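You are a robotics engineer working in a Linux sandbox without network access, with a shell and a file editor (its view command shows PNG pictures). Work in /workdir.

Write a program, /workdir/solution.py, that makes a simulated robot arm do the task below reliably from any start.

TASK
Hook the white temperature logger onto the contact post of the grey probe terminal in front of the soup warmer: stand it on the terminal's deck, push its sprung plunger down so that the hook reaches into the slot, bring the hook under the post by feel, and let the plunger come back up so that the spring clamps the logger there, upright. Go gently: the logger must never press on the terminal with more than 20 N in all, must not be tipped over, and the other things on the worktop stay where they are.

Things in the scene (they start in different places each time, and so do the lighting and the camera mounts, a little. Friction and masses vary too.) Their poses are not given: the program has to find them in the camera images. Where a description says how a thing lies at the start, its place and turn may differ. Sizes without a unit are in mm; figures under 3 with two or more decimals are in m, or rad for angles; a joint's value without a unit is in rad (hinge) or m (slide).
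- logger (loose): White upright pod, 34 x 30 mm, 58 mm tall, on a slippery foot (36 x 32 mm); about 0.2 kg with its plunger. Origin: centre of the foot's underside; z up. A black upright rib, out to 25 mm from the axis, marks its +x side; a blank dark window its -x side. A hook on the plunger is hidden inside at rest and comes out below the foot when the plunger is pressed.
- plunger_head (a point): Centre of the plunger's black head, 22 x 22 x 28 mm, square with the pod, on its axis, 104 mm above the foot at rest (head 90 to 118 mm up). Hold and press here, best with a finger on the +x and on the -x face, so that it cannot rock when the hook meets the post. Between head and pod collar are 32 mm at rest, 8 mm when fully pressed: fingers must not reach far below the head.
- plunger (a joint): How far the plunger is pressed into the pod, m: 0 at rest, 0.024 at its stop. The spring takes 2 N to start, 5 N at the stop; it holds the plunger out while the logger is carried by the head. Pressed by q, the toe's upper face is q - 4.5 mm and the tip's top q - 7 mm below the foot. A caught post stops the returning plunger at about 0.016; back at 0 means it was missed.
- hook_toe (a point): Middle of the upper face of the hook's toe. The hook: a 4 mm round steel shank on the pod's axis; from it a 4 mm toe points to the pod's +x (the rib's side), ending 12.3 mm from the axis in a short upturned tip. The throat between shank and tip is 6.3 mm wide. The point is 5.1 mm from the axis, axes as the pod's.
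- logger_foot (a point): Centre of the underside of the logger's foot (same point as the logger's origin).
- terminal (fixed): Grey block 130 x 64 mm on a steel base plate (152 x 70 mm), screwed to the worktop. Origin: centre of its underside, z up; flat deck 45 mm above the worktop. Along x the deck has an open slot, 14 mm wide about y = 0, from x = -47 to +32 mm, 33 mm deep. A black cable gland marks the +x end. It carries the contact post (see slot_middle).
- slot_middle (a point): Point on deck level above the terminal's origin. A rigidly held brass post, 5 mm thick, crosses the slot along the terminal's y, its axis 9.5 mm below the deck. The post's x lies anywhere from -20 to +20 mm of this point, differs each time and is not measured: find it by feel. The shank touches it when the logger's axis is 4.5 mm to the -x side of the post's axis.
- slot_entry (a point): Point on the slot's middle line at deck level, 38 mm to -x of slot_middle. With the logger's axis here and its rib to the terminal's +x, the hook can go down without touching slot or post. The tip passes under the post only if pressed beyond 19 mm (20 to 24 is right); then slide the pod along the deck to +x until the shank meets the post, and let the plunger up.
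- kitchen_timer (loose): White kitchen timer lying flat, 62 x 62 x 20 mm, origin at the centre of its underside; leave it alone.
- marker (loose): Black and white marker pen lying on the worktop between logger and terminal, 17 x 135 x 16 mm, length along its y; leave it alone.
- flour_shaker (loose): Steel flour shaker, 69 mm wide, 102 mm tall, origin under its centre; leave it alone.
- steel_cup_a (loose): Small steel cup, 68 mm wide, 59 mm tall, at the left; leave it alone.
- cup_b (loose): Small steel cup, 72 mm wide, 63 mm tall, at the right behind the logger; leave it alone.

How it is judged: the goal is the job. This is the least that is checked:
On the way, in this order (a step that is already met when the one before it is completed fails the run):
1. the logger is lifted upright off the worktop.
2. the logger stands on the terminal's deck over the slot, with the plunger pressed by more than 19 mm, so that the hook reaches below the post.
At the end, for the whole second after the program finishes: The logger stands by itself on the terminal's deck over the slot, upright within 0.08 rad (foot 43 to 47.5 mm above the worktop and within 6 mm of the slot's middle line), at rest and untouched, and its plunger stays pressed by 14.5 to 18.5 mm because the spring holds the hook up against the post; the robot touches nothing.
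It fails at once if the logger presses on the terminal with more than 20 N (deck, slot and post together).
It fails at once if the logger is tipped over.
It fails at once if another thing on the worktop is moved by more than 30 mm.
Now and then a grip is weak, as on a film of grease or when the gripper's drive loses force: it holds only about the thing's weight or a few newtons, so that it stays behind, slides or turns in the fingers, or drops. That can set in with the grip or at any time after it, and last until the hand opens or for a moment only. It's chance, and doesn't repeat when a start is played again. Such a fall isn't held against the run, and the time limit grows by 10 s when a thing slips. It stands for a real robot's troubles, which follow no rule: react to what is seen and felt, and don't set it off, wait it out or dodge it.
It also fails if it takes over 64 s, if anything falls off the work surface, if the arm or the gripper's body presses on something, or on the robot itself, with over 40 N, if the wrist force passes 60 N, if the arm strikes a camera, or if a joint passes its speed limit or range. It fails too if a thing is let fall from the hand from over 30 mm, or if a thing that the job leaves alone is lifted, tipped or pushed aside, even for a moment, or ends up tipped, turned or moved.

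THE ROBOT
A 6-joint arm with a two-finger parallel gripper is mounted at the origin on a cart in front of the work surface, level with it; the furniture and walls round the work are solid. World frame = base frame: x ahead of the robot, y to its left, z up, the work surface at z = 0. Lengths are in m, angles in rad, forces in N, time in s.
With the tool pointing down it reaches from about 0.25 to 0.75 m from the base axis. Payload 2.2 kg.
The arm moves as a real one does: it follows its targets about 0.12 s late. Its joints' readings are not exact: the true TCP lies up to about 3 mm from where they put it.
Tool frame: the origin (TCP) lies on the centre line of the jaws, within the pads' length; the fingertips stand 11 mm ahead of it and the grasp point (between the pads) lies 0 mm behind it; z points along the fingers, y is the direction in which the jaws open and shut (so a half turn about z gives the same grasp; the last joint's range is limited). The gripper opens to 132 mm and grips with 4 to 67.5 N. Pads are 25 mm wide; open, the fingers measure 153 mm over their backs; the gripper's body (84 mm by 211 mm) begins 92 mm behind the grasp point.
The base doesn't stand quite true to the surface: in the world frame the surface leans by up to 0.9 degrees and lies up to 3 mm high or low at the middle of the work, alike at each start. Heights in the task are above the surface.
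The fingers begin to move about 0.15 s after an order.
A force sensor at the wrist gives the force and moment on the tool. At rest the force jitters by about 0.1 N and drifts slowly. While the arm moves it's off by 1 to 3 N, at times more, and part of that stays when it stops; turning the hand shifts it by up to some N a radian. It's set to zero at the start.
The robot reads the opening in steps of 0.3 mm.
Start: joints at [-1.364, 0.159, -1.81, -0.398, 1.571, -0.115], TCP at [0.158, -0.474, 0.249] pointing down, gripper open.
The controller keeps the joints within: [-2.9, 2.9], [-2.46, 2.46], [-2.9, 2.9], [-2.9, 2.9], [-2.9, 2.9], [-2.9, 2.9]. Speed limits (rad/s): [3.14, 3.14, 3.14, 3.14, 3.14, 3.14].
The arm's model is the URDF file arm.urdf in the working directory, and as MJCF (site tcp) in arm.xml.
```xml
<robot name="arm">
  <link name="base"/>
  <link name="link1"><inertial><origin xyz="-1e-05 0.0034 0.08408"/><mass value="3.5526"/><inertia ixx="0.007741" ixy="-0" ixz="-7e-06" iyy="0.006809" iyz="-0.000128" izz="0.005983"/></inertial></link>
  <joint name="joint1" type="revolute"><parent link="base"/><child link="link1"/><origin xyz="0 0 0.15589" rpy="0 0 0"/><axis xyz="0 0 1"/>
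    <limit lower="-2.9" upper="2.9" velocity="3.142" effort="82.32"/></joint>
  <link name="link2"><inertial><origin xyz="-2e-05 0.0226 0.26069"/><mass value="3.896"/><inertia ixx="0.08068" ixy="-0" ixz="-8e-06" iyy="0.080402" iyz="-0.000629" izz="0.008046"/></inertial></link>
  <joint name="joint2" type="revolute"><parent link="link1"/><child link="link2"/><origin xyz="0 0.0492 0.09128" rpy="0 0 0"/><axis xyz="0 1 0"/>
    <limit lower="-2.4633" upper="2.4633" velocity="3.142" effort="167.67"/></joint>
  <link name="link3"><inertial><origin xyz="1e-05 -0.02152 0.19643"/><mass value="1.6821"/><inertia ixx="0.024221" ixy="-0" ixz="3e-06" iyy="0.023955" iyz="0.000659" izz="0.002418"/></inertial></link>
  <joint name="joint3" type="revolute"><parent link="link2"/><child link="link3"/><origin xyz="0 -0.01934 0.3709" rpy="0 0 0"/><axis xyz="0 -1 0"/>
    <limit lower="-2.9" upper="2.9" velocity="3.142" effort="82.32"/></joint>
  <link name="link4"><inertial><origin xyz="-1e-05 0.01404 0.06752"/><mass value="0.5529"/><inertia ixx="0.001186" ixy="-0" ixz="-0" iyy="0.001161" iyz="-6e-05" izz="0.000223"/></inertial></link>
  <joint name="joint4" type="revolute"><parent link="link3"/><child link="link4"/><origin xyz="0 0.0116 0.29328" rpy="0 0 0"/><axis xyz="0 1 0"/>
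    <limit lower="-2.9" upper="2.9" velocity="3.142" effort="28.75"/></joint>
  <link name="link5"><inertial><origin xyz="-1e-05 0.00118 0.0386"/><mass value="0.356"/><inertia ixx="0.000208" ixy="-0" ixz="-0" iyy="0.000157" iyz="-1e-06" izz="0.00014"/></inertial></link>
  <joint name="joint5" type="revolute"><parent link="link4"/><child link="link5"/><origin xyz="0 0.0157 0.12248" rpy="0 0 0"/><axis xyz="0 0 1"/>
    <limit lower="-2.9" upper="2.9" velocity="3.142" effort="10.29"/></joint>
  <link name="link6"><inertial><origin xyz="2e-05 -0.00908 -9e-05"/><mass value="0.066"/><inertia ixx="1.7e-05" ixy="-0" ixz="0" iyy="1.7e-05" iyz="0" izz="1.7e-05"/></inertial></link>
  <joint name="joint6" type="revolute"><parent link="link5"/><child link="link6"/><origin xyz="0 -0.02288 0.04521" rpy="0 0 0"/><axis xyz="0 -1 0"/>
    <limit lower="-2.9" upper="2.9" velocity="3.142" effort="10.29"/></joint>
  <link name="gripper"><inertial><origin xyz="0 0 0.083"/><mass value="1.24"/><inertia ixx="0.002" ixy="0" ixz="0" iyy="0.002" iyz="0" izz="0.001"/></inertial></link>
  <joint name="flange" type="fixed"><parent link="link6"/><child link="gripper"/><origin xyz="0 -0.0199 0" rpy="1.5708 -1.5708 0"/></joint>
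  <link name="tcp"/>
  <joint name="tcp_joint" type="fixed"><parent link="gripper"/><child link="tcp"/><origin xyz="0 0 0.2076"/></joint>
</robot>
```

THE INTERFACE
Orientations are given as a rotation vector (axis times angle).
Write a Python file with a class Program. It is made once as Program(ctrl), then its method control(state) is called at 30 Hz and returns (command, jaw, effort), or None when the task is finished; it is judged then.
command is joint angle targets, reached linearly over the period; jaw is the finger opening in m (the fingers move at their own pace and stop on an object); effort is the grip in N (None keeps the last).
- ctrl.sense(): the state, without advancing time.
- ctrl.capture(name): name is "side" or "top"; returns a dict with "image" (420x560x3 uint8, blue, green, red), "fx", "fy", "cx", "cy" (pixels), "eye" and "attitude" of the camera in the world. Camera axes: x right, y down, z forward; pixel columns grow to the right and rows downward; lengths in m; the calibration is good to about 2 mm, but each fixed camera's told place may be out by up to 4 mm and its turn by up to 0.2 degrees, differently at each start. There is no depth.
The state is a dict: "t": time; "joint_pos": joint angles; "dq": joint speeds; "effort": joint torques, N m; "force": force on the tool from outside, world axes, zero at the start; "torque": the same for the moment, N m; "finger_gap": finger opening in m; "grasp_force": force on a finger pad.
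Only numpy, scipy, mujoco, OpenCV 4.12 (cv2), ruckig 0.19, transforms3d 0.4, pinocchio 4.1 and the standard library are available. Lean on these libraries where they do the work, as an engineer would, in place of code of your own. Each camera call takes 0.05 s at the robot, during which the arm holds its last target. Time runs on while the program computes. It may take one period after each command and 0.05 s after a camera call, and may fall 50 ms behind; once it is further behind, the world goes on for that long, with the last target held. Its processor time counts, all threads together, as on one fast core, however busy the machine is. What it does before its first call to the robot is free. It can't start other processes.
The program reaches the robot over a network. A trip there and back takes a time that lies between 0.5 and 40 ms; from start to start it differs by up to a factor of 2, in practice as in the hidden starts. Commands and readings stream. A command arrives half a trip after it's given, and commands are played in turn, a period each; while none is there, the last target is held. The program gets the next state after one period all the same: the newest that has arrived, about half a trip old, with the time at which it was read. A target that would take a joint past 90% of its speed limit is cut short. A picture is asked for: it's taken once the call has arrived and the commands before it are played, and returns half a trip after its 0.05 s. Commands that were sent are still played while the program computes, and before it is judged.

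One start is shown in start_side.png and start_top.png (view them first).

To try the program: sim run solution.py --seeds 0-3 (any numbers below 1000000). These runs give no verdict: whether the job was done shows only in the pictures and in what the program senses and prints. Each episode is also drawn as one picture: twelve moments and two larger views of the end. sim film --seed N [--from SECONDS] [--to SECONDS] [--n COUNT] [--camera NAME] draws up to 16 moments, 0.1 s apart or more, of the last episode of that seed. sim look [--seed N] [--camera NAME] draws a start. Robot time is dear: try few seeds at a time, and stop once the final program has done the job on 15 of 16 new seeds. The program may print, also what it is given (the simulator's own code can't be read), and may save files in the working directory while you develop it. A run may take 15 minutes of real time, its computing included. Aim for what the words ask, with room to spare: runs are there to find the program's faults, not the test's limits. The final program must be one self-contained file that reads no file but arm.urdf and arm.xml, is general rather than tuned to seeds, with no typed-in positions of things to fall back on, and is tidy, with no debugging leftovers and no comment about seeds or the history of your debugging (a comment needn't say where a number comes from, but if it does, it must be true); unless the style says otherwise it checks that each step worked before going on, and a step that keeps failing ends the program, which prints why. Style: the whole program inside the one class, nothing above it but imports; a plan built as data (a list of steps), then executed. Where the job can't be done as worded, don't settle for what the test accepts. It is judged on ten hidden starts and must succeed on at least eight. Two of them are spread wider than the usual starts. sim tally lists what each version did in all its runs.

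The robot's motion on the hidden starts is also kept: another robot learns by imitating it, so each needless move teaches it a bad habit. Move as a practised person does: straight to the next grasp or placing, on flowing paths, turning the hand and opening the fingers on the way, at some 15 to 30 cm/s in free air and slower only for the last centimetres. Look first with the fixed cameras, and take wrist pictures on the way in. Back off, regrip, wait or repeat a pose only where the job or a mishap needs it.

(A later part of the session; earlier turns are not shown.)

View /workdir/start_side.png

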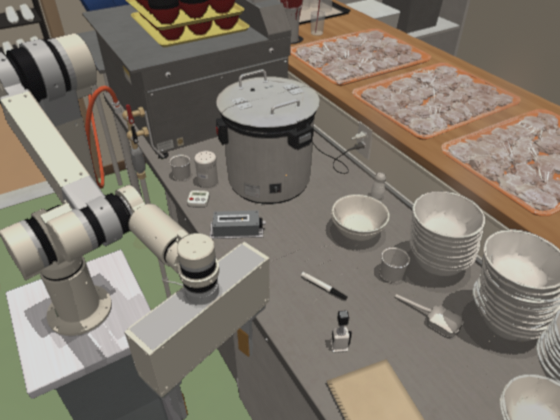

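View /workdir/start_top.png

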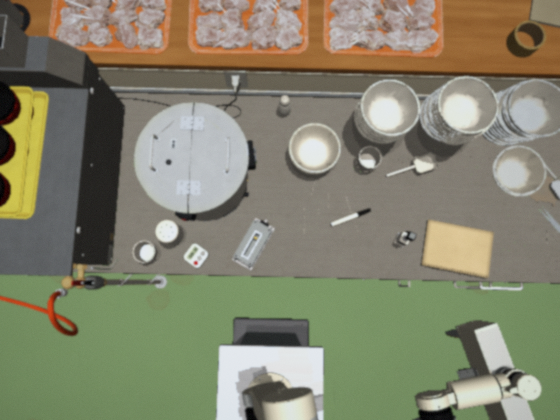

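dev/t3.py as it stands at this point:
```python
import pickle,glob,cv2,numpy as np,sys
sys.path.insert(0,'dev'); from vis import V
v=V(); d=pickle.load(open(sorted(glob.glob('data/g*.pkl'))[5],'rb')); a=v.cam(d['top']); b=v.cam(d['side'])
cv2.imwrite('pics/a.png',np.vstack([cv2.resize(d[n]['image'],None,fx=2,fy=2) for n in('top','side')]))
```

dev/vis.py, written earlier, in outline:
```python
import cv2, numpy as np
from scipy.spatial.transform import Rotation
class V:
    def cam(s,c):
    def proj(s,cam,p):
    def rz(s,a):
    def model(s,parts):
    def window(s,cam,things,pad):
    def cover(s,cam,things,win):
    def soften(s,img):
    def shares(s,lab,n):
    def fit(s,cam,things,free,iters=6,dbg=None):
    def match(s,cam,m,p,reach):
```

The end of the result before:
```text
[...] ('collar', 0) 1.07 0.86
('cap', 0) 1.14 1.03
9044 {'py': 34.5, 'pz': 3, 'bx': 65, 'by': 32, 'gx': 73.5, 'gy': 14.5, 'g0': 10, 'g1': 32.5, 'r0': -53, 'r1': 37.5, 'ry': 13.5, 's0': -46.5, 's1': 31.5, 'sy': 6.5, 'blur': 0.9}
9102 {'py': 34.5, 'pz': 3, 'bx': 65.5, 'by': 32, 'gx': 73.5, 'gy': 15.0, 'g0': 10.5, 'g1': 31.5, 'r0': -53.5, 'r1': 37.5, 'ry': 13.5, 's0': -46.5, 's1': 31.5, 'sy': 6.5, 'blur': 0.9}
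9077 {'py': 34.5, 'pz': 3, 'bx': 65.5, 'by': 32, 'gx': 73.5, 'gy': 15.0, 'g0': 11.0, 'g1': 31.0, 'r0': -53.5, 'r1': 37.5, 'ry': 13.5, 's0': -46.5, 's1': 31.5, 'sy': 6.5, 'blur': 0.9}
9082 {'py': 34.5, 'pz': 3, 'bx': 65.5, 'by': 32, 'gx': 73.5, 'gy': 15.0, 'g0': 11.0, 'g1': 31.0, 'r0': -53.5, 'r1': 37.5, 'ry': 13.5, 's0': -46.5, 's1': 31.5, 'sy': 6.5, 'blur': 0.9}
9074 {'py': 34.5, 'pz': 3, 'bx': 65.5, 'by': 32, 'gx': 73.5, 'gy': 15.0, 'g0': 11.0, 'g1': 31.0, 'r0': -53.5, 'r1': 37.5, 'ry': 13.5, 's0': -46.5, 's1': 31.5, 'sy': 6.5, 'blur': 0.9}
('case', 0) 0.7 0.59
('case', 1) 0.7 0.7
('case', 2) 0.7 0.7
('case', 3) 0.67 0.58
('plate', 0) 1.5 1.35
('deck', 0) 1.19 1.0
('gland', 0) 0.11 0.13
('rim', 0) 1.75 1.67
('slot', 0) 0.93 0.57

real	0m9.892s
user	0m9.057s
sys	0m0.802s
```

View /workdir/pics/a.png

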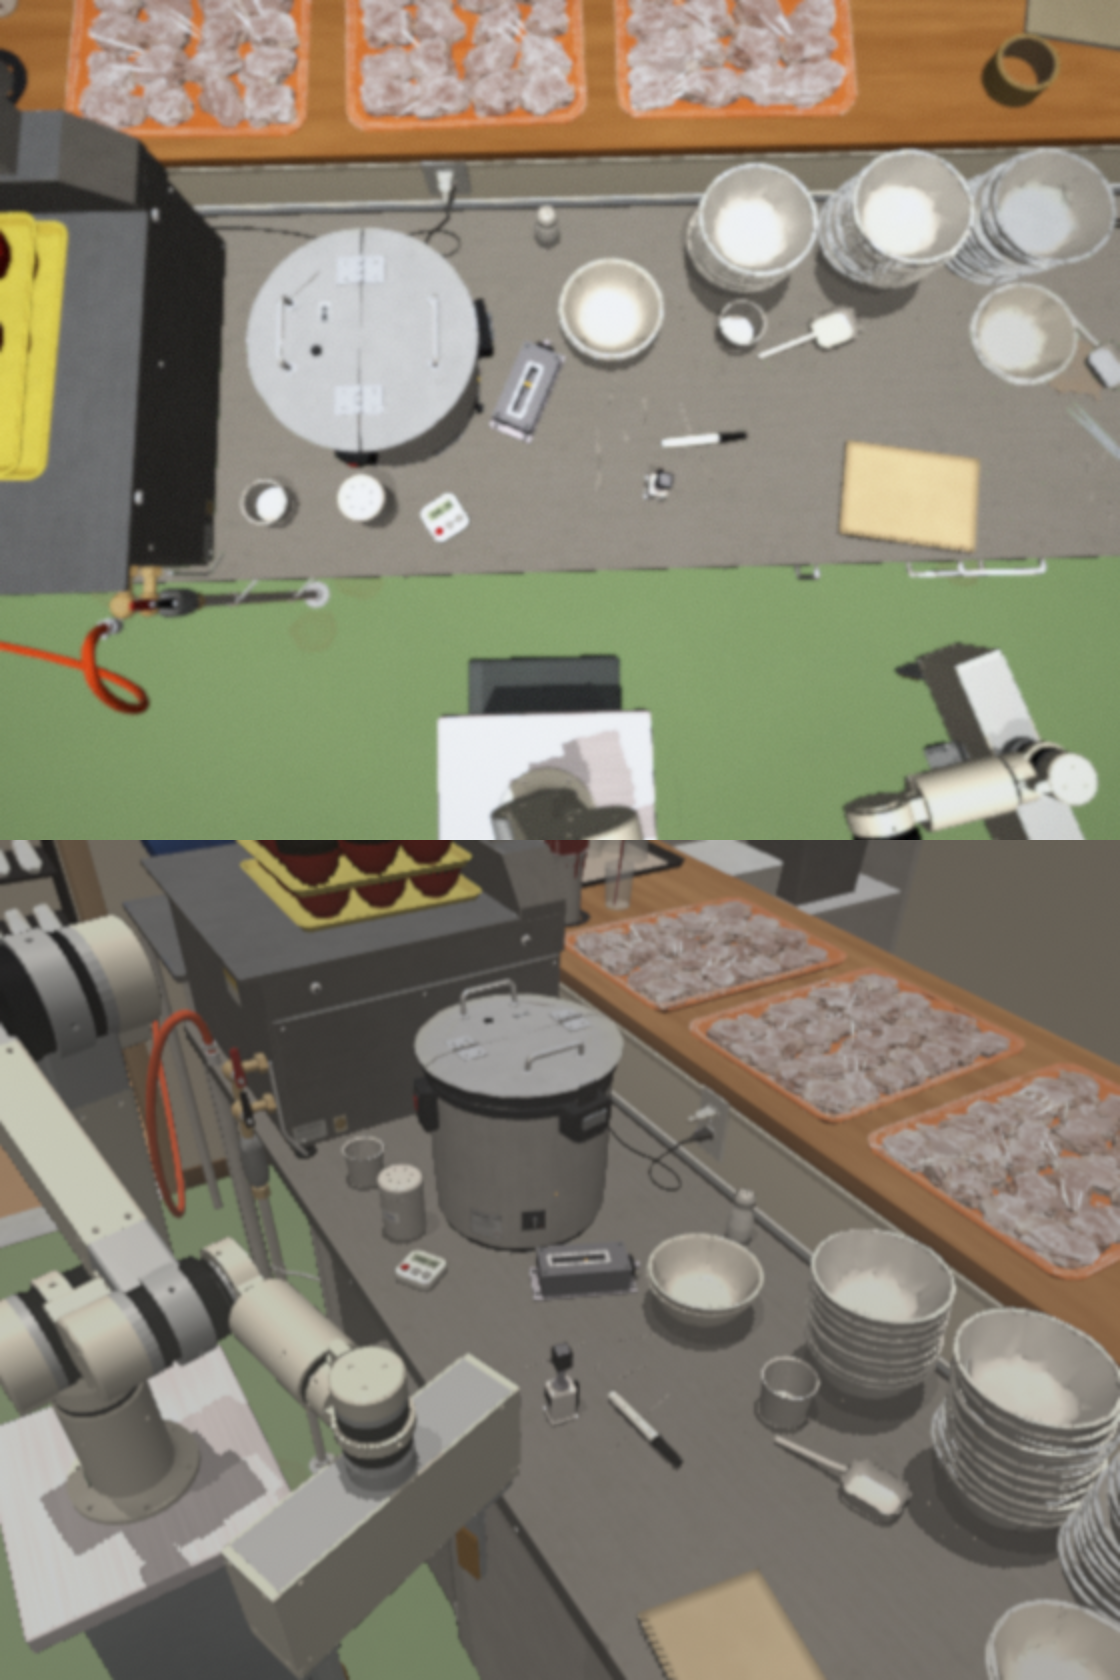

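```bash
cd /workdir; cat >> dev/t3.py <<'E'
def tri(u,w):
    X=cv2.triangulatePoints(a['P'],b['P'],np.array(u,float)/2,(np.array(w,float)-[0,840])/2); return (X[:3]/X[3]).ravel().round(3)
print('lid',tri((362,338),(520,1040)),'handle',tri((488,328),(592,1110)),'stack',tri((752,226),(881,1280)),'stack2',tri((905,215),(1045,1372)),'bowl',tri((611,310),(706,1275)))
print(v.back(a,(240,169),.27),v.back(a,(376,144),.15),v.back(a,(280,284),0),v.back(a,(280,106),0))
import mujoco
m=mujoco.MjModel.from_xml_path('arm.xml'); dd=mujoco.MjData(m); dd.qpos[:]=d['st']['joint_pos']; mujoco.mj_kinematics(m,dd); print(dd.site_xpos,dd.site_xmat.reshape(3,3).round(3))
E
python dev/t3.py
```

```text
lid [0.657 0.219 0.29 ] handle [0.677 0.06  0.255] stack [ 0.849 -0.327  0.168] stack2 [ 0.852 -0.542  0.202] bowl [ 0.757 -0.123  0.06 ]
[0.65550584 0.07127711 0.27      ] [ 0.75296984 -0.31996864  0.15      ] [ 0.36015248 -0.02990428  0.        ] [ 0.9430026  -0.04984585  0.        ]
[[ 0.15802421 -0.47388885  0.24861439]] [[ 0.316 -0.949 -0.   ]
 [-0.949 -0.316  0.002]
 [-0.002 -0.    -1.   ]]
```

```bash
cd /workdir; cat > dev/t4.py <<'E'
import pickle,glob,cv2,numpy as np,time,sys
sys.path.insert(0,'dev'); from vis import V
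v=V()
D=[pickle.load(open(f,'rb')) for f in sorted(glob.glob('data/g*.pkl'))]; F=pickle.load(open('dev/fits.pkl','rb'))
o=[]
for i in (3,5,7,13,15,10):
    c=v.cam(D[i]['top']); T=F[i][2]; im=cv2.resize(D[i]['top']['image'],None,fx=4,fy=4,interpolation=cv2.INTER_CUBIC)
    for z,col in((.25,(0,0,255)),(.29,(255,0,0))):
        b=np.array([[-.144,-.042,z],[.121,-.042,z],[.121,.042,z],[-.144,.042,z]])@v.rz(T[3]).T+T[:3]
        cv2.polylines(im,[((v.proj(c,b)+.5)*4).astype(np.int32)],True,col,1)
    o.append(im[460:1060,660:1260])
cv2.imwrite('pics/a.png',np.vstack([np.hstack(o[:3]),np.hstack(o[3:])]))
E
python dev/t4.py
```

View /workdir/pics/a.png

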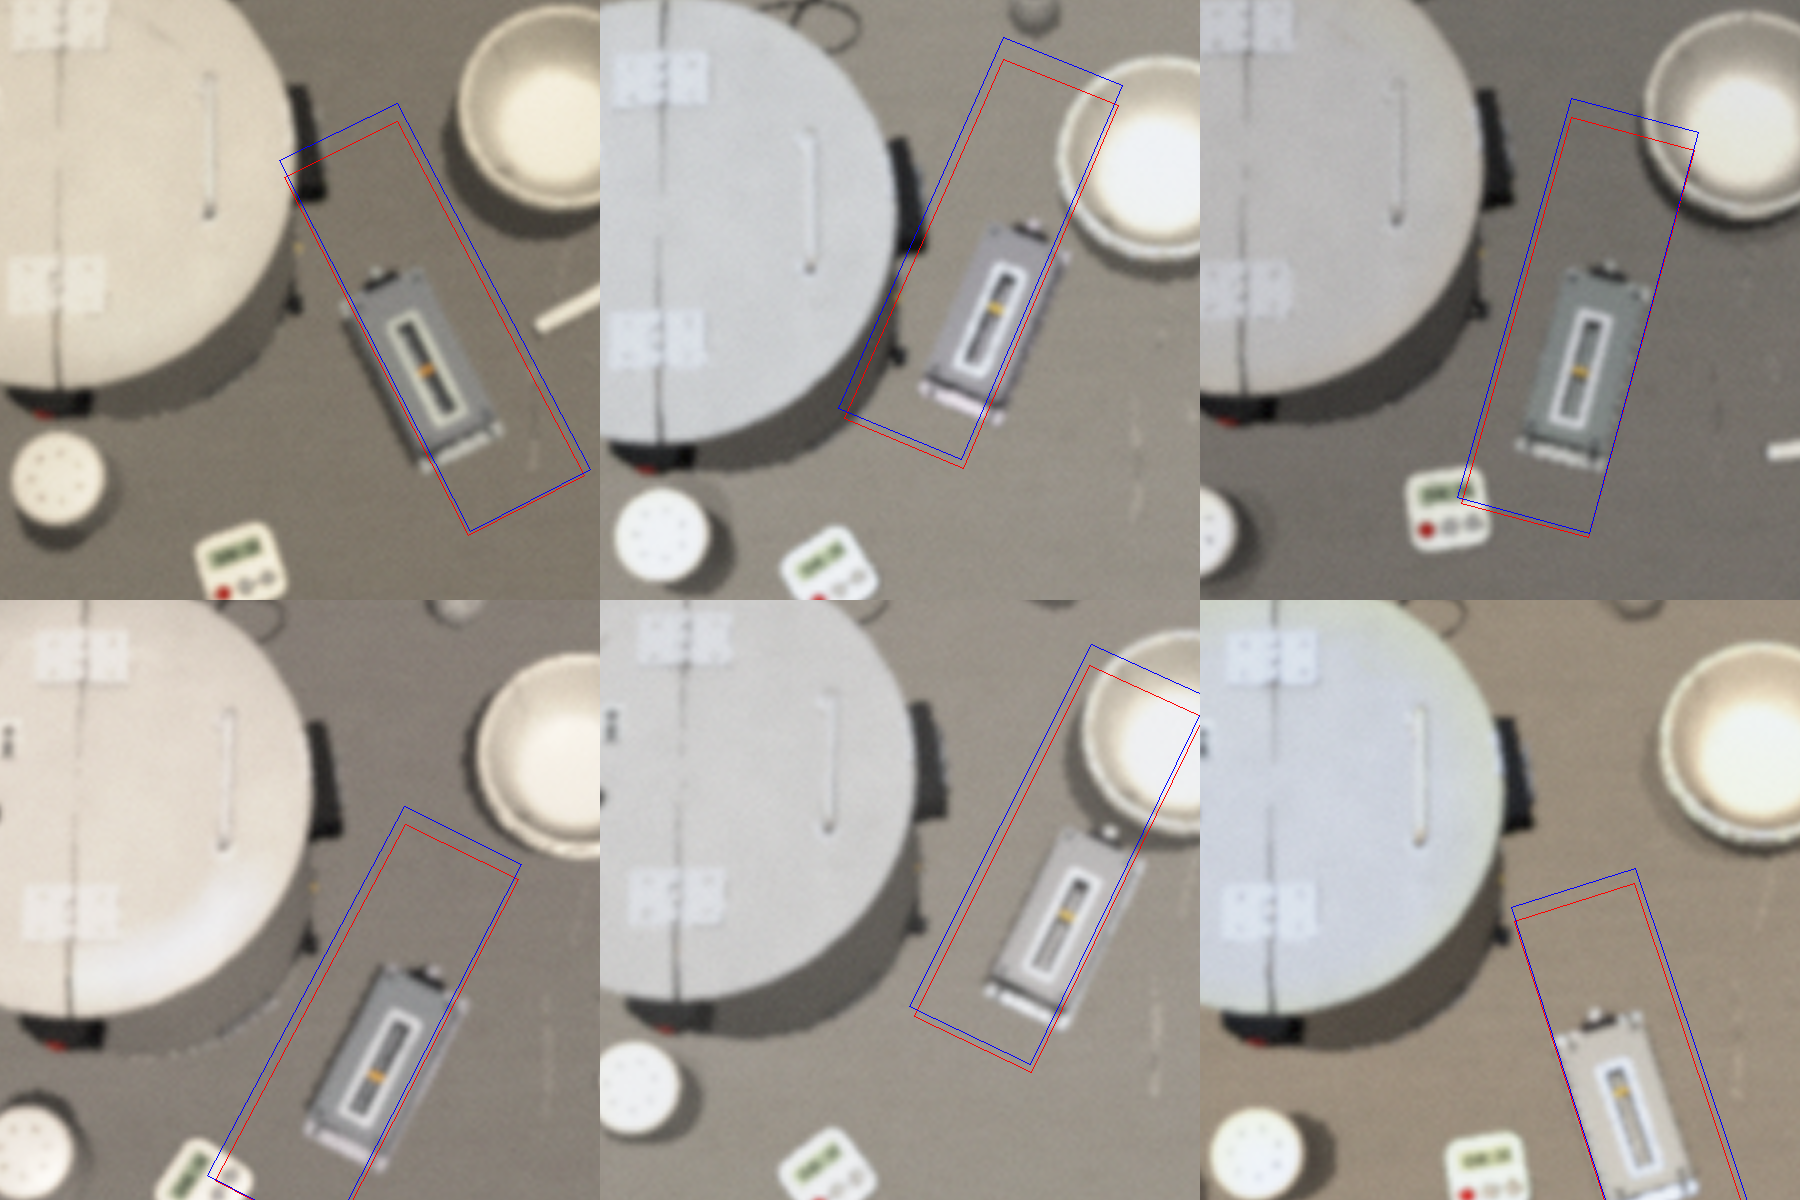

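```bash
cd /workdir; cat > solution.py <<'E'
import itertools

import cv2
import mujoco
import numpy as np
from scipy.spatial.transform import Rotation


class Program:
    """Hooks the temperature logger onto the contact post of the probe terminal."""

    class Mishap(Exception):
        """A step did not have the effect it should have."""

    DT = 1 / 30
    ATTEMPTS = 4

    HEAD_HEIGHT, HEAD_WIDTH = 0.104, 0.022
    DECK_HEIGHT = 0.045
    ENTRY_X = -0.039
    LAST_X = 0.021
    PRESS = 0.022
    WARMER_HEIGHT, WARMER_LID, WARMER_HANDLES = 0.29, 0.145, 0.175

    GRIP, OPENING = 40.0, 0.06
    CARRY_HEIGHT, HOVER = 0.08, 0.015
    SPEED, TURN_RATE = 0.18, 1.2

    POD = [(0, -18.5, 18.5, -15.5, 15.5, 0, 4.5, "foot", "wall"),
           (1, -16.5, 16.5, -13.5, 13.5, 4.5, 51, "roof", "wall"),
           (1, 16.5, 24, -3.5, 3.5, 4.5, 49, "black", "black"),
           (1, -17, -16.5, -10.5, 10.5, 30, 43.5, "black", "black"),
           (2, -9.5, 9.5, -9.5, 9.5, 51, 60, "collar", "stem"),
           (3, -4, 4, -4, 4, 60, 74, "stem", "stem")]
    HEAD = [(4, -10, 10, -10, 10, 91, 117.5, "black", "black"),
            (5, -8.5, 8.5, -8.5, 8.5, 118, 118, "cap", "cap")]
    TERMINAL = [(0, -76, 76, -34.5, 34.5, 0, 3, "plate", "case"),
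                (1, -65, 65, -32, 32, 3, 45, "deck", "case"),
                (1, 65, 73.5, -15, 15, 11, 31, "black", "black"),
                (2, -53, 38, -13.5, 13.5, 45, 45, "rim", "rim"),
                (3, -46.5, 31.5, -6.5, 6.5, 45, 45, "slot", "slot")]
    TONES = {"foot": 1.6, "roof": 1.7, "wall": 1.0, "black": 0.22, "collar": 1.0, "stem": 1.0, "cap": 1.1,
             "plate": 1.4, "deck": 1.1, "case": 0.62, "rim": 1.7, "slot": 0.7}
    FINE, BLUR = 4, 0.85
    SEARCH = (0.34, 0.78, -0.56, 0.30)

    def __init__(self, ctrl):
        cv2.setNumThreads(1)
        self.ctrl = ctrl
        self.arm = mujoco.MjModel.from_xml_path("arm.xml")
        self.arm_data = mujoco.MjData(self.arm)
        self.pod_shape = self.shape(self.POD)
        self.head_shape = self.shape(self.HEAD)
        self.logger_shape = self.shape(self.POD + self.HEAD)
        self.terminal_shape = self.shape(self.TERMINAL)
        self.plan = [("survey", self.survey), ("reach", self.reach), ("grip", self.grip), ("carry", self.carry),
                     ("align", self.align), ("press", self.press), ("slide", self.slide), ("let up", self.let_up),
                     ("release", self.release)]
        self.runner = self.execute()

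    def control(self, state):
        self.state = state
        if next(self.runner, "done") == "done":
            return None
        self.joints = self.solve_joints(self.pose, self.joints)
        return self.joints, self.jaw, self.GRIP

    def execute(self):
        self.joints = np.array(self.state["joint_pos"])
        place, turn = self.forward(self.joints)
        self.pose = np.r_[place, np.arctan2(turn[1, 1], turn[0, 1]), 0.0]
        self.jaw = self.state["finger_gap"]
        for self.step_name, step in self.plan:
            try:
                yield from step() or ()
            except self.Mishap as e:
                print(self.step_name, e)
                return

    # ---- steps

    def survey(self):
        top, side = self.look("top"), self.look("side")
        self.top, self.side = top, side
        self.terminal_top = self.find_terminal(top)
        self.warmer = self.find_warmer(top)
        self.logger_top, self.logger_side = self.find_logger(top, side, 0.0)
        self.logger = self.locate(self.logger_top, self.logger_side, 1.0)
        self.logger[3] = self.logger_side[3]
        self.terminal = self.terminal_top + np.r_[(self.logger - self.logger_top)[:3], 0]
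        self.choose_grasp()

    def choose_grasp(self):
        logger, terminal = self.logger, self.terminal
        entry = self.on_terminal(self.ENTRY_X, 0, self.DECK_HEIGHT + self.HOVER + self.HEAD_HEIGHT)
        options = []
        for half, whole in itertools.product(range(-4, 5), (-1, 0, 1)):
            yaw = logger[3] + half * np.pi
            end_yaw = yaw + self.wrap(terminal[3] - logger[3]) + whole * 2 * np.pi
            if max(abs(self.wrist_angle(logger, yaw)), abs(self.wrist_angle(entry, end_yaw))) < 2.65:
                options.append((0.5 * abs(yaw - self.pose[3]) + abs(end_yaw - yaw), yaw, end_yaw))
        _, yaw, end_yaw = min(options)
        run = [self.on_terminal(x, 0, self.DECK_HEIGHT + self.HEAD_HEIGHT - self.PRESS) for x in (self.ENTRY_X, self.LAST_X)]
        room = {lean: min(0.02, *(self.clearance(np.r_[p, end_yaw, lean]) for p in run))
                for lean in sorted(np.arange(-9, 10) * 0.05, key=abs)}
        lean = max(room, key=room.get)
        self.grasp_pose = np.r_[logger[:2], logger[2] + self.HEAD_HEIGHT, yaw, lean]
        self.hover_pose = np.r_[entry, end_yaw, lean]

    def reach(self):
        way = self.grasp_pose - self.pose
        across = max(np.hypot(*way[:2]) / self.SPEED, abs(way[3]) / self.TURN_RATE, 0.6)
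        self.jaw = self.OPENING
        yield from self.glide([(way * [1, 1, 0, 1, 1], 0, across), (way * [0, 0, 1, 0, 0], max(across - 1.3, 0), across + 0.6)])

    def grip(self):
        self.jaw = 0.0
        for _ in range(45):
            yield
            if self.state["grasp_force"] > 0.7 * self.GRIP:
                break
        self.check_grip()
        self.grasp_height = self.tcp()[2]

    def check_grip(self):
        if abs(self.state["finger_gap"] - self.HEAD_WIDTH) > 0.003:
            raise self.Mishap("the fingers are %.1f mm apart, not on the head" % (1000 * self.state["finger_gap"]))

    def carry(self):
        way = self.hover_pose - self.pose
        rise = max(way[2], 0) + self.CARRY_HEIGHT - self.DECK_HEIGHT - self.HOVER
        across = max(np.hypot(*way[:2]) / self.SPEED, 1.0)
        turning = max(abs(way[3]) / self.TURN_RATE, 0.6)
        for lead in np.arange(0, 1.6, 0.2):
            end = 0.35 + max(across, turning + lead)
            strokes = [(np.r_[0, 0, rise, 0, 0], 0, 0.9), (way * [0, 0, 0, 1, 0], 0.35, end - lead),
                       (way * [1, 1, 0, 0, 0], 0.35, end), (np.r_[0, 0, way[2] - rise, 0, 0], end - 0.6, end + 0.1)]
            if min(self.clearance(pose) for pose in self.path(strokes)[::3]) > 0.012:
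                break
        for _ in self.glide(strokes):
            self.check_grip()
            yield
        yield from self.wait(0.1)

    def align(self):
        side = self.look("side")
        self.state = self.ctrl.sense()
        shift = np.r_[(self.logger_side - self.logger_top)[:3], 0]
        carried = self.tcp() - np.r_[self.grasp_pose[:2], self.grasp_height]
        held = np.r_[self.logger_side[:3] + carried, self.terminal[3]]
        things = [(self.terminal_shape, self.terminal_top + shift), (self.pod_shape, held)]
        (terminal, held), self.quality = self.fit(side, things, [(0, 0), (0, 1), (1, 0), (1, 1), (1, 3)], 6)
        step = self.locate(self.terminal_top, terminal, 0)[2] - self.locate(self.logger_top, self.logger_side, 0)[2]
        self.dbg = dict(terminal=terminal, held=held, step=step, things=[p for _, p in things])
        sight = held[:3] + [0, 0, 0.03] - side["eye"]
        self.slant = sight[:2] / sight[2]
        entry = terminal[:3] + self.turned(terminal[3]) @ [self.ENTRY_X, 0, 0]
        self.offset = entry[:2] - held[:2] + step * self.slant
        self.deck_level = self.grasp_height + self.DECK_HEIGHT + step
        way = np.r_[self.offset, self.deck_level + 0.007 - self.pose[2], 0, 0]
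        yield from self.glide([(way, 0, 0.6)])

    def press(self):
        yield from self.wait(0.3)
        rest = self.state["force"].copy()
        self.rest = rest
        touch = None
        while True:
            push = (self.state["force"] - rest)[2]
            if touch is None and push > 2.5:
                touch = self.tcp()[2]
            if push > 10 or self.pose[2] < self.deck_level - 0.032:
                break
            self.pose[2] -= (0.015 if touch is None or touch - self.pose[2] < 0.02 else 0.004) * self.DT
            yield
        self.pose[2] = self.tcp()[2] + 0.002
        yield from self.wait(0.5)

    def slide(self):
        along = self.turned(self.terminal[3])[:, 0]
        rest = self.state["force"].copy()
        for _ in range(int(0.062 / 0.01 / self.DT)):
            if (rest - self.state["force"]) @ along > 3.5:
                break
            self.pose[:3] += along * 0.01 * self.DT
            yield
        yield from self.wait(0.5)
        self.pose[:3] -= along * 0.001
        yield from self.wait(0.3)

    def let_up(self):
        for _ in range(40):
            if (self.state["force"] - self.rest)[2] < 1:
                break
            self.pose[2] += 0.008 * self.DT
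            yield
        yield from self.wait(0.3)

    def release(self):
        self.jaw = self.OPENING
        yield from self.wait(0.5)
        yield from self.glide([(np.r_[0, 0, 0.06, 0, 0], 0, 0.8)])
        yield from self.wait(0.1)
        self.look("side")

    # ---- motion

    def path(self, strokes):
        times = np.arange(1, np.ceil(max(end for _, _, end in strokes) / self.DT) + 1) * self.DT
        poses = self.pose
        for way, start, end in strokes:
            s = np.clip((times - start) / (end - start), 0, 1)
            poses = poses + np.outer(s ** 3 * (10 - 15 * s + 6 * s * s), way)
        return poses

    def glide(self, strokes):
        for self.pose in self.path(strokes):
            yield

    def wait(self, seconds):
        for _ in range(round(seconds / self.DT)):
            yield

    def forward(self, joints):
        self.arm_data.qpos[:] = joints
        mujoco.mj_kinematics(self.arm, self.arm_data)
        return self.arm_data.site_xpos[0].copy(), self.arm_data.site_xmat[0].reshape(3, 3).copy()

    def tcp(self):
        return self.forward(self.state["joint_pos"])[0]

    def attitude(self, pose):
        return Rotation.from_euler("ZX", pose[3:]).as_matrix() @ [[0, 1, 0], [1, 0, 0], [0, 0, -1]]

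    def solve_joints(self, pose, joints):
        goal, jacobian = self.attitude(pose), np.zeros((6, 6))
        for _ in range(3):
            place, turn = self.forward(joints)
            mujoco.mj_comPos(self.arm, self.arm_data)
            mujoco.mj_jacSite(self.arm, self.arm_data, jacobian[:3], jacobian[3:], 0)
            error = np.r_[pose[:3] - place, Rotation.from_matrix(goal @ turn.T).as_rotvec()]
            joints = joints + np.linalg.solve(jacobian.T @ jacobian + 1e-5 * np.eye(6), jacobian.T @ error)
        return joints

    def wrist_angle(self, place, yaw):
        swing = np.arctan2(place[1], place[0]) - np.arctan2(self.pose[1], self.pose[0])
        return self.joints[5] + swing - (yaw - self.pose[3])

    def clearance(self, pose):
        edges = np.array(list(itertools.product((-0.042, 0.042), np.linspace(-0.106, 0.106, 9), (-0.092, -0.15))))
        body = edges @ self.attitude(pose).T + pose[:3]
        return np.linalg.norm(body[:, :2] - self.warmer, axis=1).min() - self.WARMER_HANDLES

    def on_terminal(self, *point):
        return self.terminal[:3] + self.turned(self.terminal[3]) @ point

    @staticmethod
    def turned(yaw):
        cos, sin = np.cos(yaw), np.sin(yaw)
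        return np.array([[cos, -sin, 0], [sin, cos, 0], [0, 0, 1]])

    @staticmethod
    def wrap(angle):
        return (angle + np.pi) % (2 * np.pi) - np.pi

    # ---- finding things

    def find_warmer(self, top):
        cell = 0.005
        flat, corner = self.rectify(top, (0.3, 0.95, -0.6, 0.6), self.WARMER_HEIGHT, cell)
        half = round(self.WARMER_LID / cell) + 4
        disc = cv2.circle(np.zeros((2 * half + 1,) * 2, np.float32), (half, half), half - 4, 1, -1)
        self.sw, at = cv2.minMaxLoc(cv2.matchTemplate(flat, disc, cv2.TM_CCOEFF_NORMED))[1::2]
        return corner + (np.array(at) + half) * cell

    def find_terminal(self, top):
        cell, half = 0.003, 19
        flat, corner = self.rectify(top, self.SEARCH, self.DECK_HEIGHT, cell)
        flat = cv2.GaussianBlur(flat, (0, 0), 0.7) - cv2.GaussianBlur(flat, (0, 0), 3)
        rim = np.zeros((2 * half + 1,) * 2, np.float32)
        cv2.rectangle(rim, (half - 14, half - 3), (half + 14, half + 3), 1, 1)
        rim = cv2.GaussianBlur(rim, (0, 0), 1) - cv2.GaussianBlur(rim, (0, 0), 3)
        hits = []
        for yaw in np.arange(24) * np.pi / 24:
            pattern = cv2.warpAffine(rim, cv2.getRotationMatrix2D((half, half), -np.degrees(yaw), 1), rim.shape)
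            score, at = cv2.minMaxLoc(cv2.matchTemplate(flat, pattern, cv2.TM_CCOEFF_NORMED))[1::2]
            hits.append((score, yaw, at))
        guesses = [np.r_[corner + (np.array(at) + half) * cell, 0, yaw + flip]
                   for _, yaw, at in sorted(hits)[-4:] for flip in (0, np.pi)]
        score, pose = max((self.match(top, self.terminal_shape, guess, 5) for guess in guesses), key=lambda hit: hit[0])
        self.st = score, sorted(hits)[-1][0]
        if score < 0.4:
            raise self.Mishap("the terminal is not to be seen")
        return self.fit(top, [(self.terminal_shape, pose)], [(0, 0), (0, 1), (0, 3)], 8)[0][0]

    def find_logger(self, top, side, level):
        x0, x1, y0, y1 = self.SEARCH
        spots = []
        for x, y in itertools.product(np.arange(x0 + 0.04, x1, 0.08), np.arange(y0 + 0.04, y1, 0.08)):
            hits = [self.match(side, self.logger_shape, np.r_[x, y, level, yaw], 22) for yaw in (0.0, 2.1, 4.2)]
            score, pose = max(hits, key=lambda hit: hit[0])
            spots.append((score + self.match(top, self.logger_shape, pose, 4)[0], pose))
        spots.sort(key=lambda spot: -spot[0])
        hits = [[self.match(view, self.logger_shape, np.r_[pose[:3], yaw], 4) for view in (top, side)]
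                for _, pose in spots[:5] for yaw in np.arange(20) * np.pi / 10]
        best = max(hits, key=lambda pair: pair[0][0] + pair[1][0])
        self.sl = best[0][0], best[1][0], [round(s[0], 2) for s in spots[:6]], [round(max(p[0][0] + p[1][0] for p in hits[i:i + 20]), 2) for i in range(0, 100, 20)]
        if best[0][0] + best[1][0] < 1.0:
            raise self.Mishap("no upright logger is to be seen")
        return [self.fit(view, [(self.logger_shape, pose)], [(0, 0), (0, 1), (0, 3)], 7)[0][0]
                for view, (_, pose) in zip((top, side), best)]

    def locate(self, from_top, from_side, trust_level):
        middle = np.array([0, 0, 0.05])
        normal = np.diag([0, 0, trust_level]).astype(float)
        right = normal @ (from_top[:3] + middle)
        for view, pose in ((self.top, from_top), (self.side, from_side)):
            ray = pose[:3] + middle - view["eye"]
            across = np.eye(3) - np.outer(ray, ray) / (ray @ ray)
            normal, right = normal + across, right + across @ view["eye"]
        return np.r_[np.linalg.solve(normal, right) - middle, from_top[3]]

    # ---- pictures

    def look(self, name):
        shot = self.ctrl.capture(name)
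        turn = Rotation.from_rotvec(shot["attitude"]).as_matrix()
        lens = np.array([[shot["fx"], 0, shot["cx"]], [0, shot["fy"], shot["cy"]], [0, 0, 1]])
        eye = np.array(shot["eye"])
        return {"matrix": lens @ np.c_[turn.T, -turn.T @ eye], "eye": eye, "colour": shot["image"],
                "grey": cv2.cvtColor(shot["image"], cv2.COLOR_BGR2GRAY).astype(np.float32)}

    @staticmethod
    def project(view, points):
        pixels = points @ view["matrix"][:, :3].T + view["matrix"][:, 3]
        return pixels[..., :2] / pixels[..., 2:]

    @staticmethod
    def rectify(view, area, height, cell):
        x0, x1, y0, y1 = area
        warp = view["matrix"] @ [[cell, 0, x0], [0, cell, y0], [0, 0, height], [0, 0, 1]]
        size = round((x1 - x0) / cell), round((y1 - y0) / cell)
        flat = cv2.warpPerspective(view["grey"], warp, size, flags=cv2.INTER_LINEAR | cv2.WARP_INVERSE_MAP,
                                   borderMode=cv2.BORDER_REPLICATE)
        return flat, np.array([x0, y0])

    def shape(self, boxes):
        faces, shades = [], []
        for layer, x0, x1, y0, y1, z0, z1, top, side in boxes:
            ring = [(x0, y0), (x1, y0), (x1, y1), (x0, y1)]
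            sides = [([(*p, z1) for p in ring], (0, 0, 1), (top, 0))]
            if z1 > z0:
                sides += [([(*a, z0), (*b, z0), (*b, z1), (*a, z1)], (b[1] - a[1], a[0] - b[0], 0),
                           (side, i if side in ("wall", "case") else 0))
                          for i, (a, b) in enumerate(zip(ring, ring[1:] + ring[:1]))]
            for corners, normal, shade in sides:
                if shade not in shades:
                    shades.append(shade)
                faces.append((np.array(corners) / 1000, normal, layer, (x0 + x1, y0 + y1, 0), shades.index(shade)))
        shape = dict(zip(("corners", "normal", "layer", "middle", "shade"), map(np.array, zip(*faces))))
        shape["tones"] = np.array([self.TONES[name] for name, _ in shades])
        return shape

    def frame(self, view, things, margin):
        pixels = np.vstack([self.project(view, shape["corners"].reshape(-1, 3) @ self.turned(pose[3]).T + pose[:3])
                            for shape, pose in things])
        low = np.floor(pixels.min(0)).astype(int) - margin
        return low, np.ceil(pixels.max(0)).astype(int) + margin + 1 - low

    @staticmethod
    def cut(view, low, size):
        return cv2.getRectSubPix(view["grey"], tuple(size.tolist()), tuple(low + (size - 1) / 2))

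    def draw(self, view, things, low, size):
        labels, first = np.zeros(size[::-1] * self.FINE, np.uint8), 1
        for shape, pose in things:
            turn = self.turned(pose[3])
            eye = (view["eye"] - pose[:3]) @ turn
            pixels = (self.project(view, shape["corners"] @ turn.T + pose[:3]) - low + 0.5) * self.FINE - 0.5
            pixels = np.round(pixels * 16).astype(np.int32)
            facing = ((eye - shape["corners"][:, 0]) * shape["normal"]).sum(1) > 0
            for face in np.lexsort((shape["middle"] @ eye, shape["layer"])):
                if facing[face]:
                    cv2.fillConvexPoly(labels, pixels[face], int(first + shape["shade"][face]), shift=4)
            first += len(shape["tones"])
        return labels

    def develop(self, labels, tones):
        fine = np.asarray(tones, np.float32)[labels]
        coarse = cv2.resize(fine, None, fx=1 / self.FINE, fy=1 / self.FINE, interpolation=cv2.INTER_AREA)
        return cv2.GaussianBlur(coarse, (0, 0), self.BLUR)

    def match(self, view, shape, pose, reach):
        low, size = self.frame(view, [(shape, pose)], 2)
        pattern = self.develop(self.draw(view, [(shape, pose)], low, size), np.r_[1, shape["tones"]])
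        scores = cv2.matchTemplate(self.cut(view, low - reach, size + 2 * reach), pattern, cv2.TM_CCOEFF_NORMED)
        score, at = cv2.minMaxLoc(scores)[1::2]
        middle = pose[:3] + [0, 0, 0.05]
        ray = np.linalg.solve(view["matrix"][:, :3], np.r_[self.project(view, middle) + at - reach, 1])
        return score, np.r_[(view["eye"] + ray * (middle - view["eye"])[2] / ray[2])[:2], pose[2:]]

    def fit(self, view, things, free, rounds):
        things = [(shape, pose.copy()) for shape, pose in things]
        low, size = self.frame(view, things, 5)
        seen = self.cut(view, low, size)
        seen /= np.median(seen)
        usual = np.concatenate([shape["tones"] for shape, _ in things])
        count, weight = len(usual) + 1, np.ones(seen.size)
        rows, columns = np.indices(size[::-1] * self.FINE) // self.FINE
        bins = (rows * size[0] + columns) * count
        units = np.array([0.05 if axis == 3 else 0.001 for _, axis in free])
        for _ in range(rounds):
            labels = self.draw(view, things, low, size)
            shares = np.bincount((bins + labels).ravel(), minlength=seen.size * count).astype(np.float32)
            shares = cv2.GaussianBlur(shares.reshape(*seen.shape, count) / self.FINE ** 2, (0, 0), self.BLUR)
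            outside = (shares[..., 0] > 0.97).astype(np.float32)
            behind = (cv2.GaussianBlur(seen * outside, (0, 0), 1.5) + 1e-3) / (cv2.GaussianBlur(outside, (0, 0), 1.5) + 1e-3)
            cover, own = shares[..., 1:].reshape(seen.size, -1), (seen - shares[..., 0] * behind).ravel()
            tones = np.linalg.solve((cover.T * weight) @ cover + 0.5 * np.eye(count - 1), (cover.T * weight) @ own + 0.5 * usual)
            misfit = own - cover @ tones
            weight = 1 / (1 + (misfit / 0.15) ** 2)
            slopes = []
            for (thing, axis), unit in zip(free, units):
                pictures = []
                for nudge in (unit, -unit):
                    moved = [(shape, pose + nudge * np.eye(4)[axis] * (i == thing)) for i, (shape, pose) in enumerate(things)]
                    labels = self.draw(view, moved, low, size)
                    pictures.append(self.develop(labels, np.r_[0, tones]) + self.develop(labels, np.eye(count)[0]) * behind)
                slopes.append((pictures[0] - pictures[1]).ravel() / 2)
            slopes = np.array(slopes)
            steps = np.linalg.solve((slopes * weight) @ slopes.T + 1e-3 * np.eye(len(free)), (slopes * weight) @ misfit)
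            for (thing, axis), step in zip(free, np.clip(1.4 * steps, -3, 3) * units):
                things[thing][1][axis] += step
        self.pic = seen, seen - misfit.reshape(seen.shape)
        return [pose for _, pose in things], weight[outside.ravel() == 0].mean()
E
cat > dev/off.py <<'E'
import pickle,glob,cv2,numpy as np,time,sys
sys.path.insert(0,'.'); from solution import Program
np.set_printoptions(precision=4,suppress=True,linewidth=200)
for i,f in enumerate(sorted(glob.glob('data/g*.pkl'))):
    d=pickle.load(open(f,'rb'))
    class C:
        def capture(s,n): return d[n]
    p=Program(C()); t=time.process_time(); p.control(d['st']); t=time.process_time()-t
    ts=p.fit(p.side,[(p.terminal_shape,p.terminal_top+np.r_[(p.logger_side-p.logger_top)[:3],0])],[(0,0),(0,1)],6)[0][0]
    print(i,round(t,2),p.logger,p.terminal,p.warmer,p.grasp_pose[3:],p.hover_pose[3:],'step',round(1000*(p.locate(p.terminal_top,ts,0)[2]-p.locate(p.logger_top,p.logger_side,0)[2]),1),((p.terminal_top-ts)-(p.logger_top-p.logger_side))[:2]*1000)
    print('     ',round(p.sw,2),np.round(p.st,2),np.round(p.sl[:2],2),p.sl[2:])
    q=p.joints.copy()
    for a,b in((p.pose,p.grasp_pose),(p.grasp_pose,p.hover_pose)):
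        for s in np.linspace(0,1,40): q=p.solve_joints(a+(b-a)*s,q)
        print('     ',q,p.wrist_angle(b,b[3]),end='')
    print()
E
OMP_NUM_THREADS=1 python dev/off.py
```

```text
0 0.22 [ 0.4823 -0.3024  0.0005  1.4567] [ 0.5145 -0.1063  0.0005  0.0865] [0.66 0.22] [-1.6849  0.    ] [-3.0551  0.    ] step -1.6 [-0.2432  1.6884]
      0.93 [0.69 0.46] [0.89 0.77] ([1.28, 1.26, 1.23, 0.95, 0.9, 0.89], [1.65, 1.66, 1.64, 0.92, 0.9])
      [-0.6607  0.5472 -1.8172 -0.7936  1.5708 -0.5466] -0.560689193910354      [-0.3441  0.2576 -2.0225 -0.7092  1.5708  1.1402] 1.1428628662787021
1 0.21 [ 0.5278 -0.1971 -0.0002  3.2322] [ 0.5561 -0.0653 -0.0002  5.7891] [0.665 0.22 ] [-3.051  0.   ] [-0.4941  0.    ] step -3.0 [1.3967 2.9389]
      0.93 [0.82 0.69] [0.79 0.79] ([1.4, 1.4, 1.37, 0.9, 0.89, 0.88], [1.58, 1.56, 1.55, 0.86, 0.87])
      [-0.459   0.5372 -1.8399 -0.8063  1.5708  1.0212] 1.0081368079261508      [-0.1988  0.3398 -1.9035 -0.6725  1.5708 -1.2755] -1.2808612771375272
2 0.22 [ 0.6247 -0.3219  0.0015  2.0126] [ 0.5184 -0.1187  0.0015  5.8745] [0.665 0.225] [-1.129  0.   ] [-3.5502  0.    ] step -2.2 [0.9044 1.7537]
      0.9 [0.64 0.56] [0.68 0.79] ([1.5, 1.49, 1.48, 1.0, 0.99, 0.97], [1.47, 1.45, 1.47, 0.97, 0.99])
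      [-0.5573  0.8356 -1.2332 -0.498   1.5708 -0.9991] -1.0323179471556285      [-0.3267  0.2679 -2.0031 -0.7003  1.5708  1.6527] 1.6541282404532598
3 0.22 [ 0.6269 -0.2355 -0.0016  0.4711] [ 0.5677 -0.0069 -0.0016  0.4501] [0.66  0.225] [-2.6705 -0.45  ] [-2.6915 -0.45  ] step -1.4 [0.9583 1.3161]
      0.94 [0.8  0.56] [0.57 0.69] ([1.12, 1.09, 1.08, 0.83, 0.8, 0.79], [1.26, 1.25, 1.26, 0.88, 0.83])
      [-0.533   0.9862 -0.7933  0.1783  1.8065  0.5204] 0.6256326602229608      [-0.3038  0.4786 -1.5741 -0.1626  1.8935  0.7645] 0.961240837863921
4 0.22 [ 0.4604 -0.2717  0.0003  4.5301] [ 0.5533 -0.0475  0.0003  6.0668] [0.66 0.22] [-1.7531  0.    ] [-0.2164  0.    ] step 0.8 [-0.1337 -0.9519]
      0.87 [0.79 0.47] [0.69 0.81] ([1.28, 1.25, 0.86, 0.83, 0.81, 0.8], [1.5, 1.45, 0.87, 0.82, 0.85])
      [-0.6404  0.4806 -1.9456 -0.8555  1.5708 -0.4581] -0.4656243121463912      [-0.1866  0.3229 -1.9272 -0.6792  1.5708 -1.541 ] -1.5448356536032544
5 0.21 [ 0.4819 -0.1833 -0.0006  6.0704] [ 0.6432  0.0128 -0.0006  5.8567] [0.655 0.22 ] [-3.3544 -0.45  ] [-3.5681 -0.45  ] step -1.5 [1.7393 1.0465]
      0.87 [0.7  0.59] [0.87 0.93] ([1.72, 1.72, 1.69, 1.43, 0.85, 0.77], [1.79, 1.77, 1.76, 1.76, 0.83])
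      [-0.6687  0.4843 -1.8931 -0.597   1.972   1.0722] 1.3055138593478892      [-0.2252  0.51   -1.8028 -0.8383  2.0111  1.7937] 1.9301605588510575
6 0.21 [ 0.596  -0.3003  0.0015  2.4595] [ 0.4614 -0.1152  0.0015  6.1623] [0.66 0.22] [-0.6821  0.    ] [-3.2625  0.    ] step -0.7 [-0.9277  0.7009]
      0.89 [0.76 0.55] [0.82 0.88] ([1.45, 1.38, 1.18, 0.99, 0.99, 0.99], [1.69, 1.66, 1.67, 0.99, 0.97])
      [-0.5525  0.7508 -1.407  -0.587   1.5708 -1.4412] -1.4700823280302613      [-0.387   0.1348 -2.1808 -0.7448  1.5708  1.3047] 1.3212170290448086
7 0.21 [ 0.6379 -0.3247 -0.0001  2.7009] [ 0.5727  0.0117 -0.0001  6.0075] [0.66  0.225] [-3.5823  0.1   ] [-0.2757  0.1   ] step -1.7 [1.1639 1.9103]
      0.91 [0.87 0.73] [0.86 0.86] ([1.32, 1.3, 1.3, 0.98, 0.85, 0.81], [1.69, 1.72, 1.7, 1.69, 0.8])
      [-0.5159  0.8737 -1.1698 -0.4802  1.4711  1.4952] 1.4259350863741949      [-0.1118  0.3568 -1.8941 -0.6964  1.6695 -1.4061] -1.368242798424425
8 0.21 [ 0.595  -0.322   0.0022  1.1909] [ 0.5359 -0.0918  0.0022  5.8118] [0.655 0.22 ] [-1.9507  0.    ] [-3.613  0.   ] step -2.3 [1.6388 0.9759]
      0.92 [0.61 0.7 ] [0.63 0.69] ([1.05, 1.04, 1.03, 1.01, 0.96, 0.95], [1.04, 1.01, 1.03, 1.02, 1.32])
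      [-0.5806  0.7709 -1.3632 -0.5633  1.5708 -0.2007] -0.23080974115756303      [-0.2599  0.2965 -1.9582 -0.6839  1.5708  1.7822] 1.780639462531731
9 0.21 [ 0.4051 -0.2754  0.0009  5.1324] [ 0.5786 -0.1885  0.0009  5.9366] [0.66 0.22] [-4.2923  0.    ] [-3.4882  0.    ] step -0.5 [-0.1254  0.3783]
      0.94 [0.81 0.57] [0.62 0.83] ([1.24, 1.22, 1.05, 0.99, 0.96, 0.94], [1.43, 1.45, 1.05, 0.99, 1.01])
      [-0.714   0.3943 -2.1021 -0.9256  1.5708  2.0075] 2.0097904413273477      [-0.4134  0.4405 -1.7376 -0.6073  1.5708  1.504 ] 1.4899005111420944
10 0.21 [ 0.4622 -0.365  -0.001   0.0338] [ 0.475  -0.0077 -0.001   0.2847] [0.66 0.22] [-3.1078 -0.35  ] [-2.8569 -0.35  ] step -2.4 [0.4834 2.6615]
      0.87 [0.69 0.42] [0.83 0.88] ([1.69, 1.32, 1.12, 0.91, 0.88, 0.88], [1.69, 1.71, 1.59, 0.9, 0.86])
      [-0.8582  0.679  -1.4356 -0.2671  1.7878  0.6485] 0.7539212262214801      [-0.3366  0.1954 -2.0274 -0.4426  1.8533  0.9196] 1.1288795386088608
11 0.21 [ 0.5943 -0.1955 -0.0005  1.9218] [ 0.6016 -0.069  -0.0005  0.4182] [0.665 0.225] [-1.2198  0.    ] [-2.7234  0.    ] step -0.2 [0.6516 0.3917]
      0.9 [0.62 0.5 ] [0.55 0.67] ([1.2, 1.17, 1.16, 0.85, 0.83, 0.82], [1.21, 1.2, 1.22, 0.84, 0.83])
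      [-0.4093  0.6629 -1.5932 -0.6853  1.5708 -0.7604] -0.783550351877227      [-0.2489  0.4489 -1.7294 -0.6076  1.5708  0.9037] 0.8890989244575395
12 0.21 [ 0.6186 -0.1531 -0.0007  3.0914] [ 0.4563 -0.1003 -0.0007  5.9691] [0.66  0.225] [-3.1918  0.    ] [-0.314  0.   ] step 0.6 [-0.6216 -0.3873]
      0.91 [0.8  0.65] [0.8  0.82] ([1.44, 1.43, 1.41, 1.4, 0.75, 0.75], [1.59, 1.62, 1.6, 1.62, 0.76])
      [-0.3324  0.6879 -1.5439 -0.661   1.5708  1.2885] 1.263681612798148      [-0.3413  0.1191 -2.2104 -0.7588  1.5708 -1.598 ] -1.5789021641103627
13 0.21 [ 0.6128 -0.2976 -0.0019  5.3623] [ 0.5225  0.0334 -0.0019  5.8186] [0.655 0.225] [-4.0625 -0.1   ] [-3.6062 -0.1   ] step -0.8 [0.2379 1.482 ]
      0.93 [0.78 0.58] [0.69 0.84] ([1.32, 1.3, 1.09, 0.8, 0.78, 0.78], [1.52, 1.52, 1.52, 0.88, 0.79])
      [-0.5708  0.7738 -1.4028 -0.6402  1.6647  1.9226] 1.9249379263961948      [-0.0603  0.2539 -2.0745 -0.797   1.6627  1.9768] 2.0245716198744788
14 0.21 [ 0.557  -0.2632 -0.0002  0.7089] [ 0.4876 -0.069  -0.0002  6.0513] [0.665 0.22 ] [-2.4327  0.    ] [-3.3735  0.    ] step -0.4 [0.7863 0.2974]
      0.93 [0.79 0.69] [0.86 0.93] ([1.3, 1.25, 0.99, 0.91, 0.88, 0.87], [1.76, 1.79, 1.75, 0.9, 0.88])
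      [-0.5343  0.6424 -1.6329 -0.7045  1.5708  0.3276] 0.3058225887286493      [-0.259   0.1788 -2.133  -0.741   1.5708  1.5436] 1.5552900909522183
survey the terminal is not to be seen
Traceback (most recent call last):
  File "/workdir/dev/off.py", line 9, in <module>
    ts=p.fit(p.side,[(p.terminal_shape,p.terminal_top+np.r_[(p.logger_side-p.logger_top)[:3],0])],[(0,0),(0,1)],6)[0][0]
                                       ^^^^^^^^^^^^^^
AttributeError: 'Program' object has no attribute 'terminal_top'. Did you mean: 'terminal_shape'?
```

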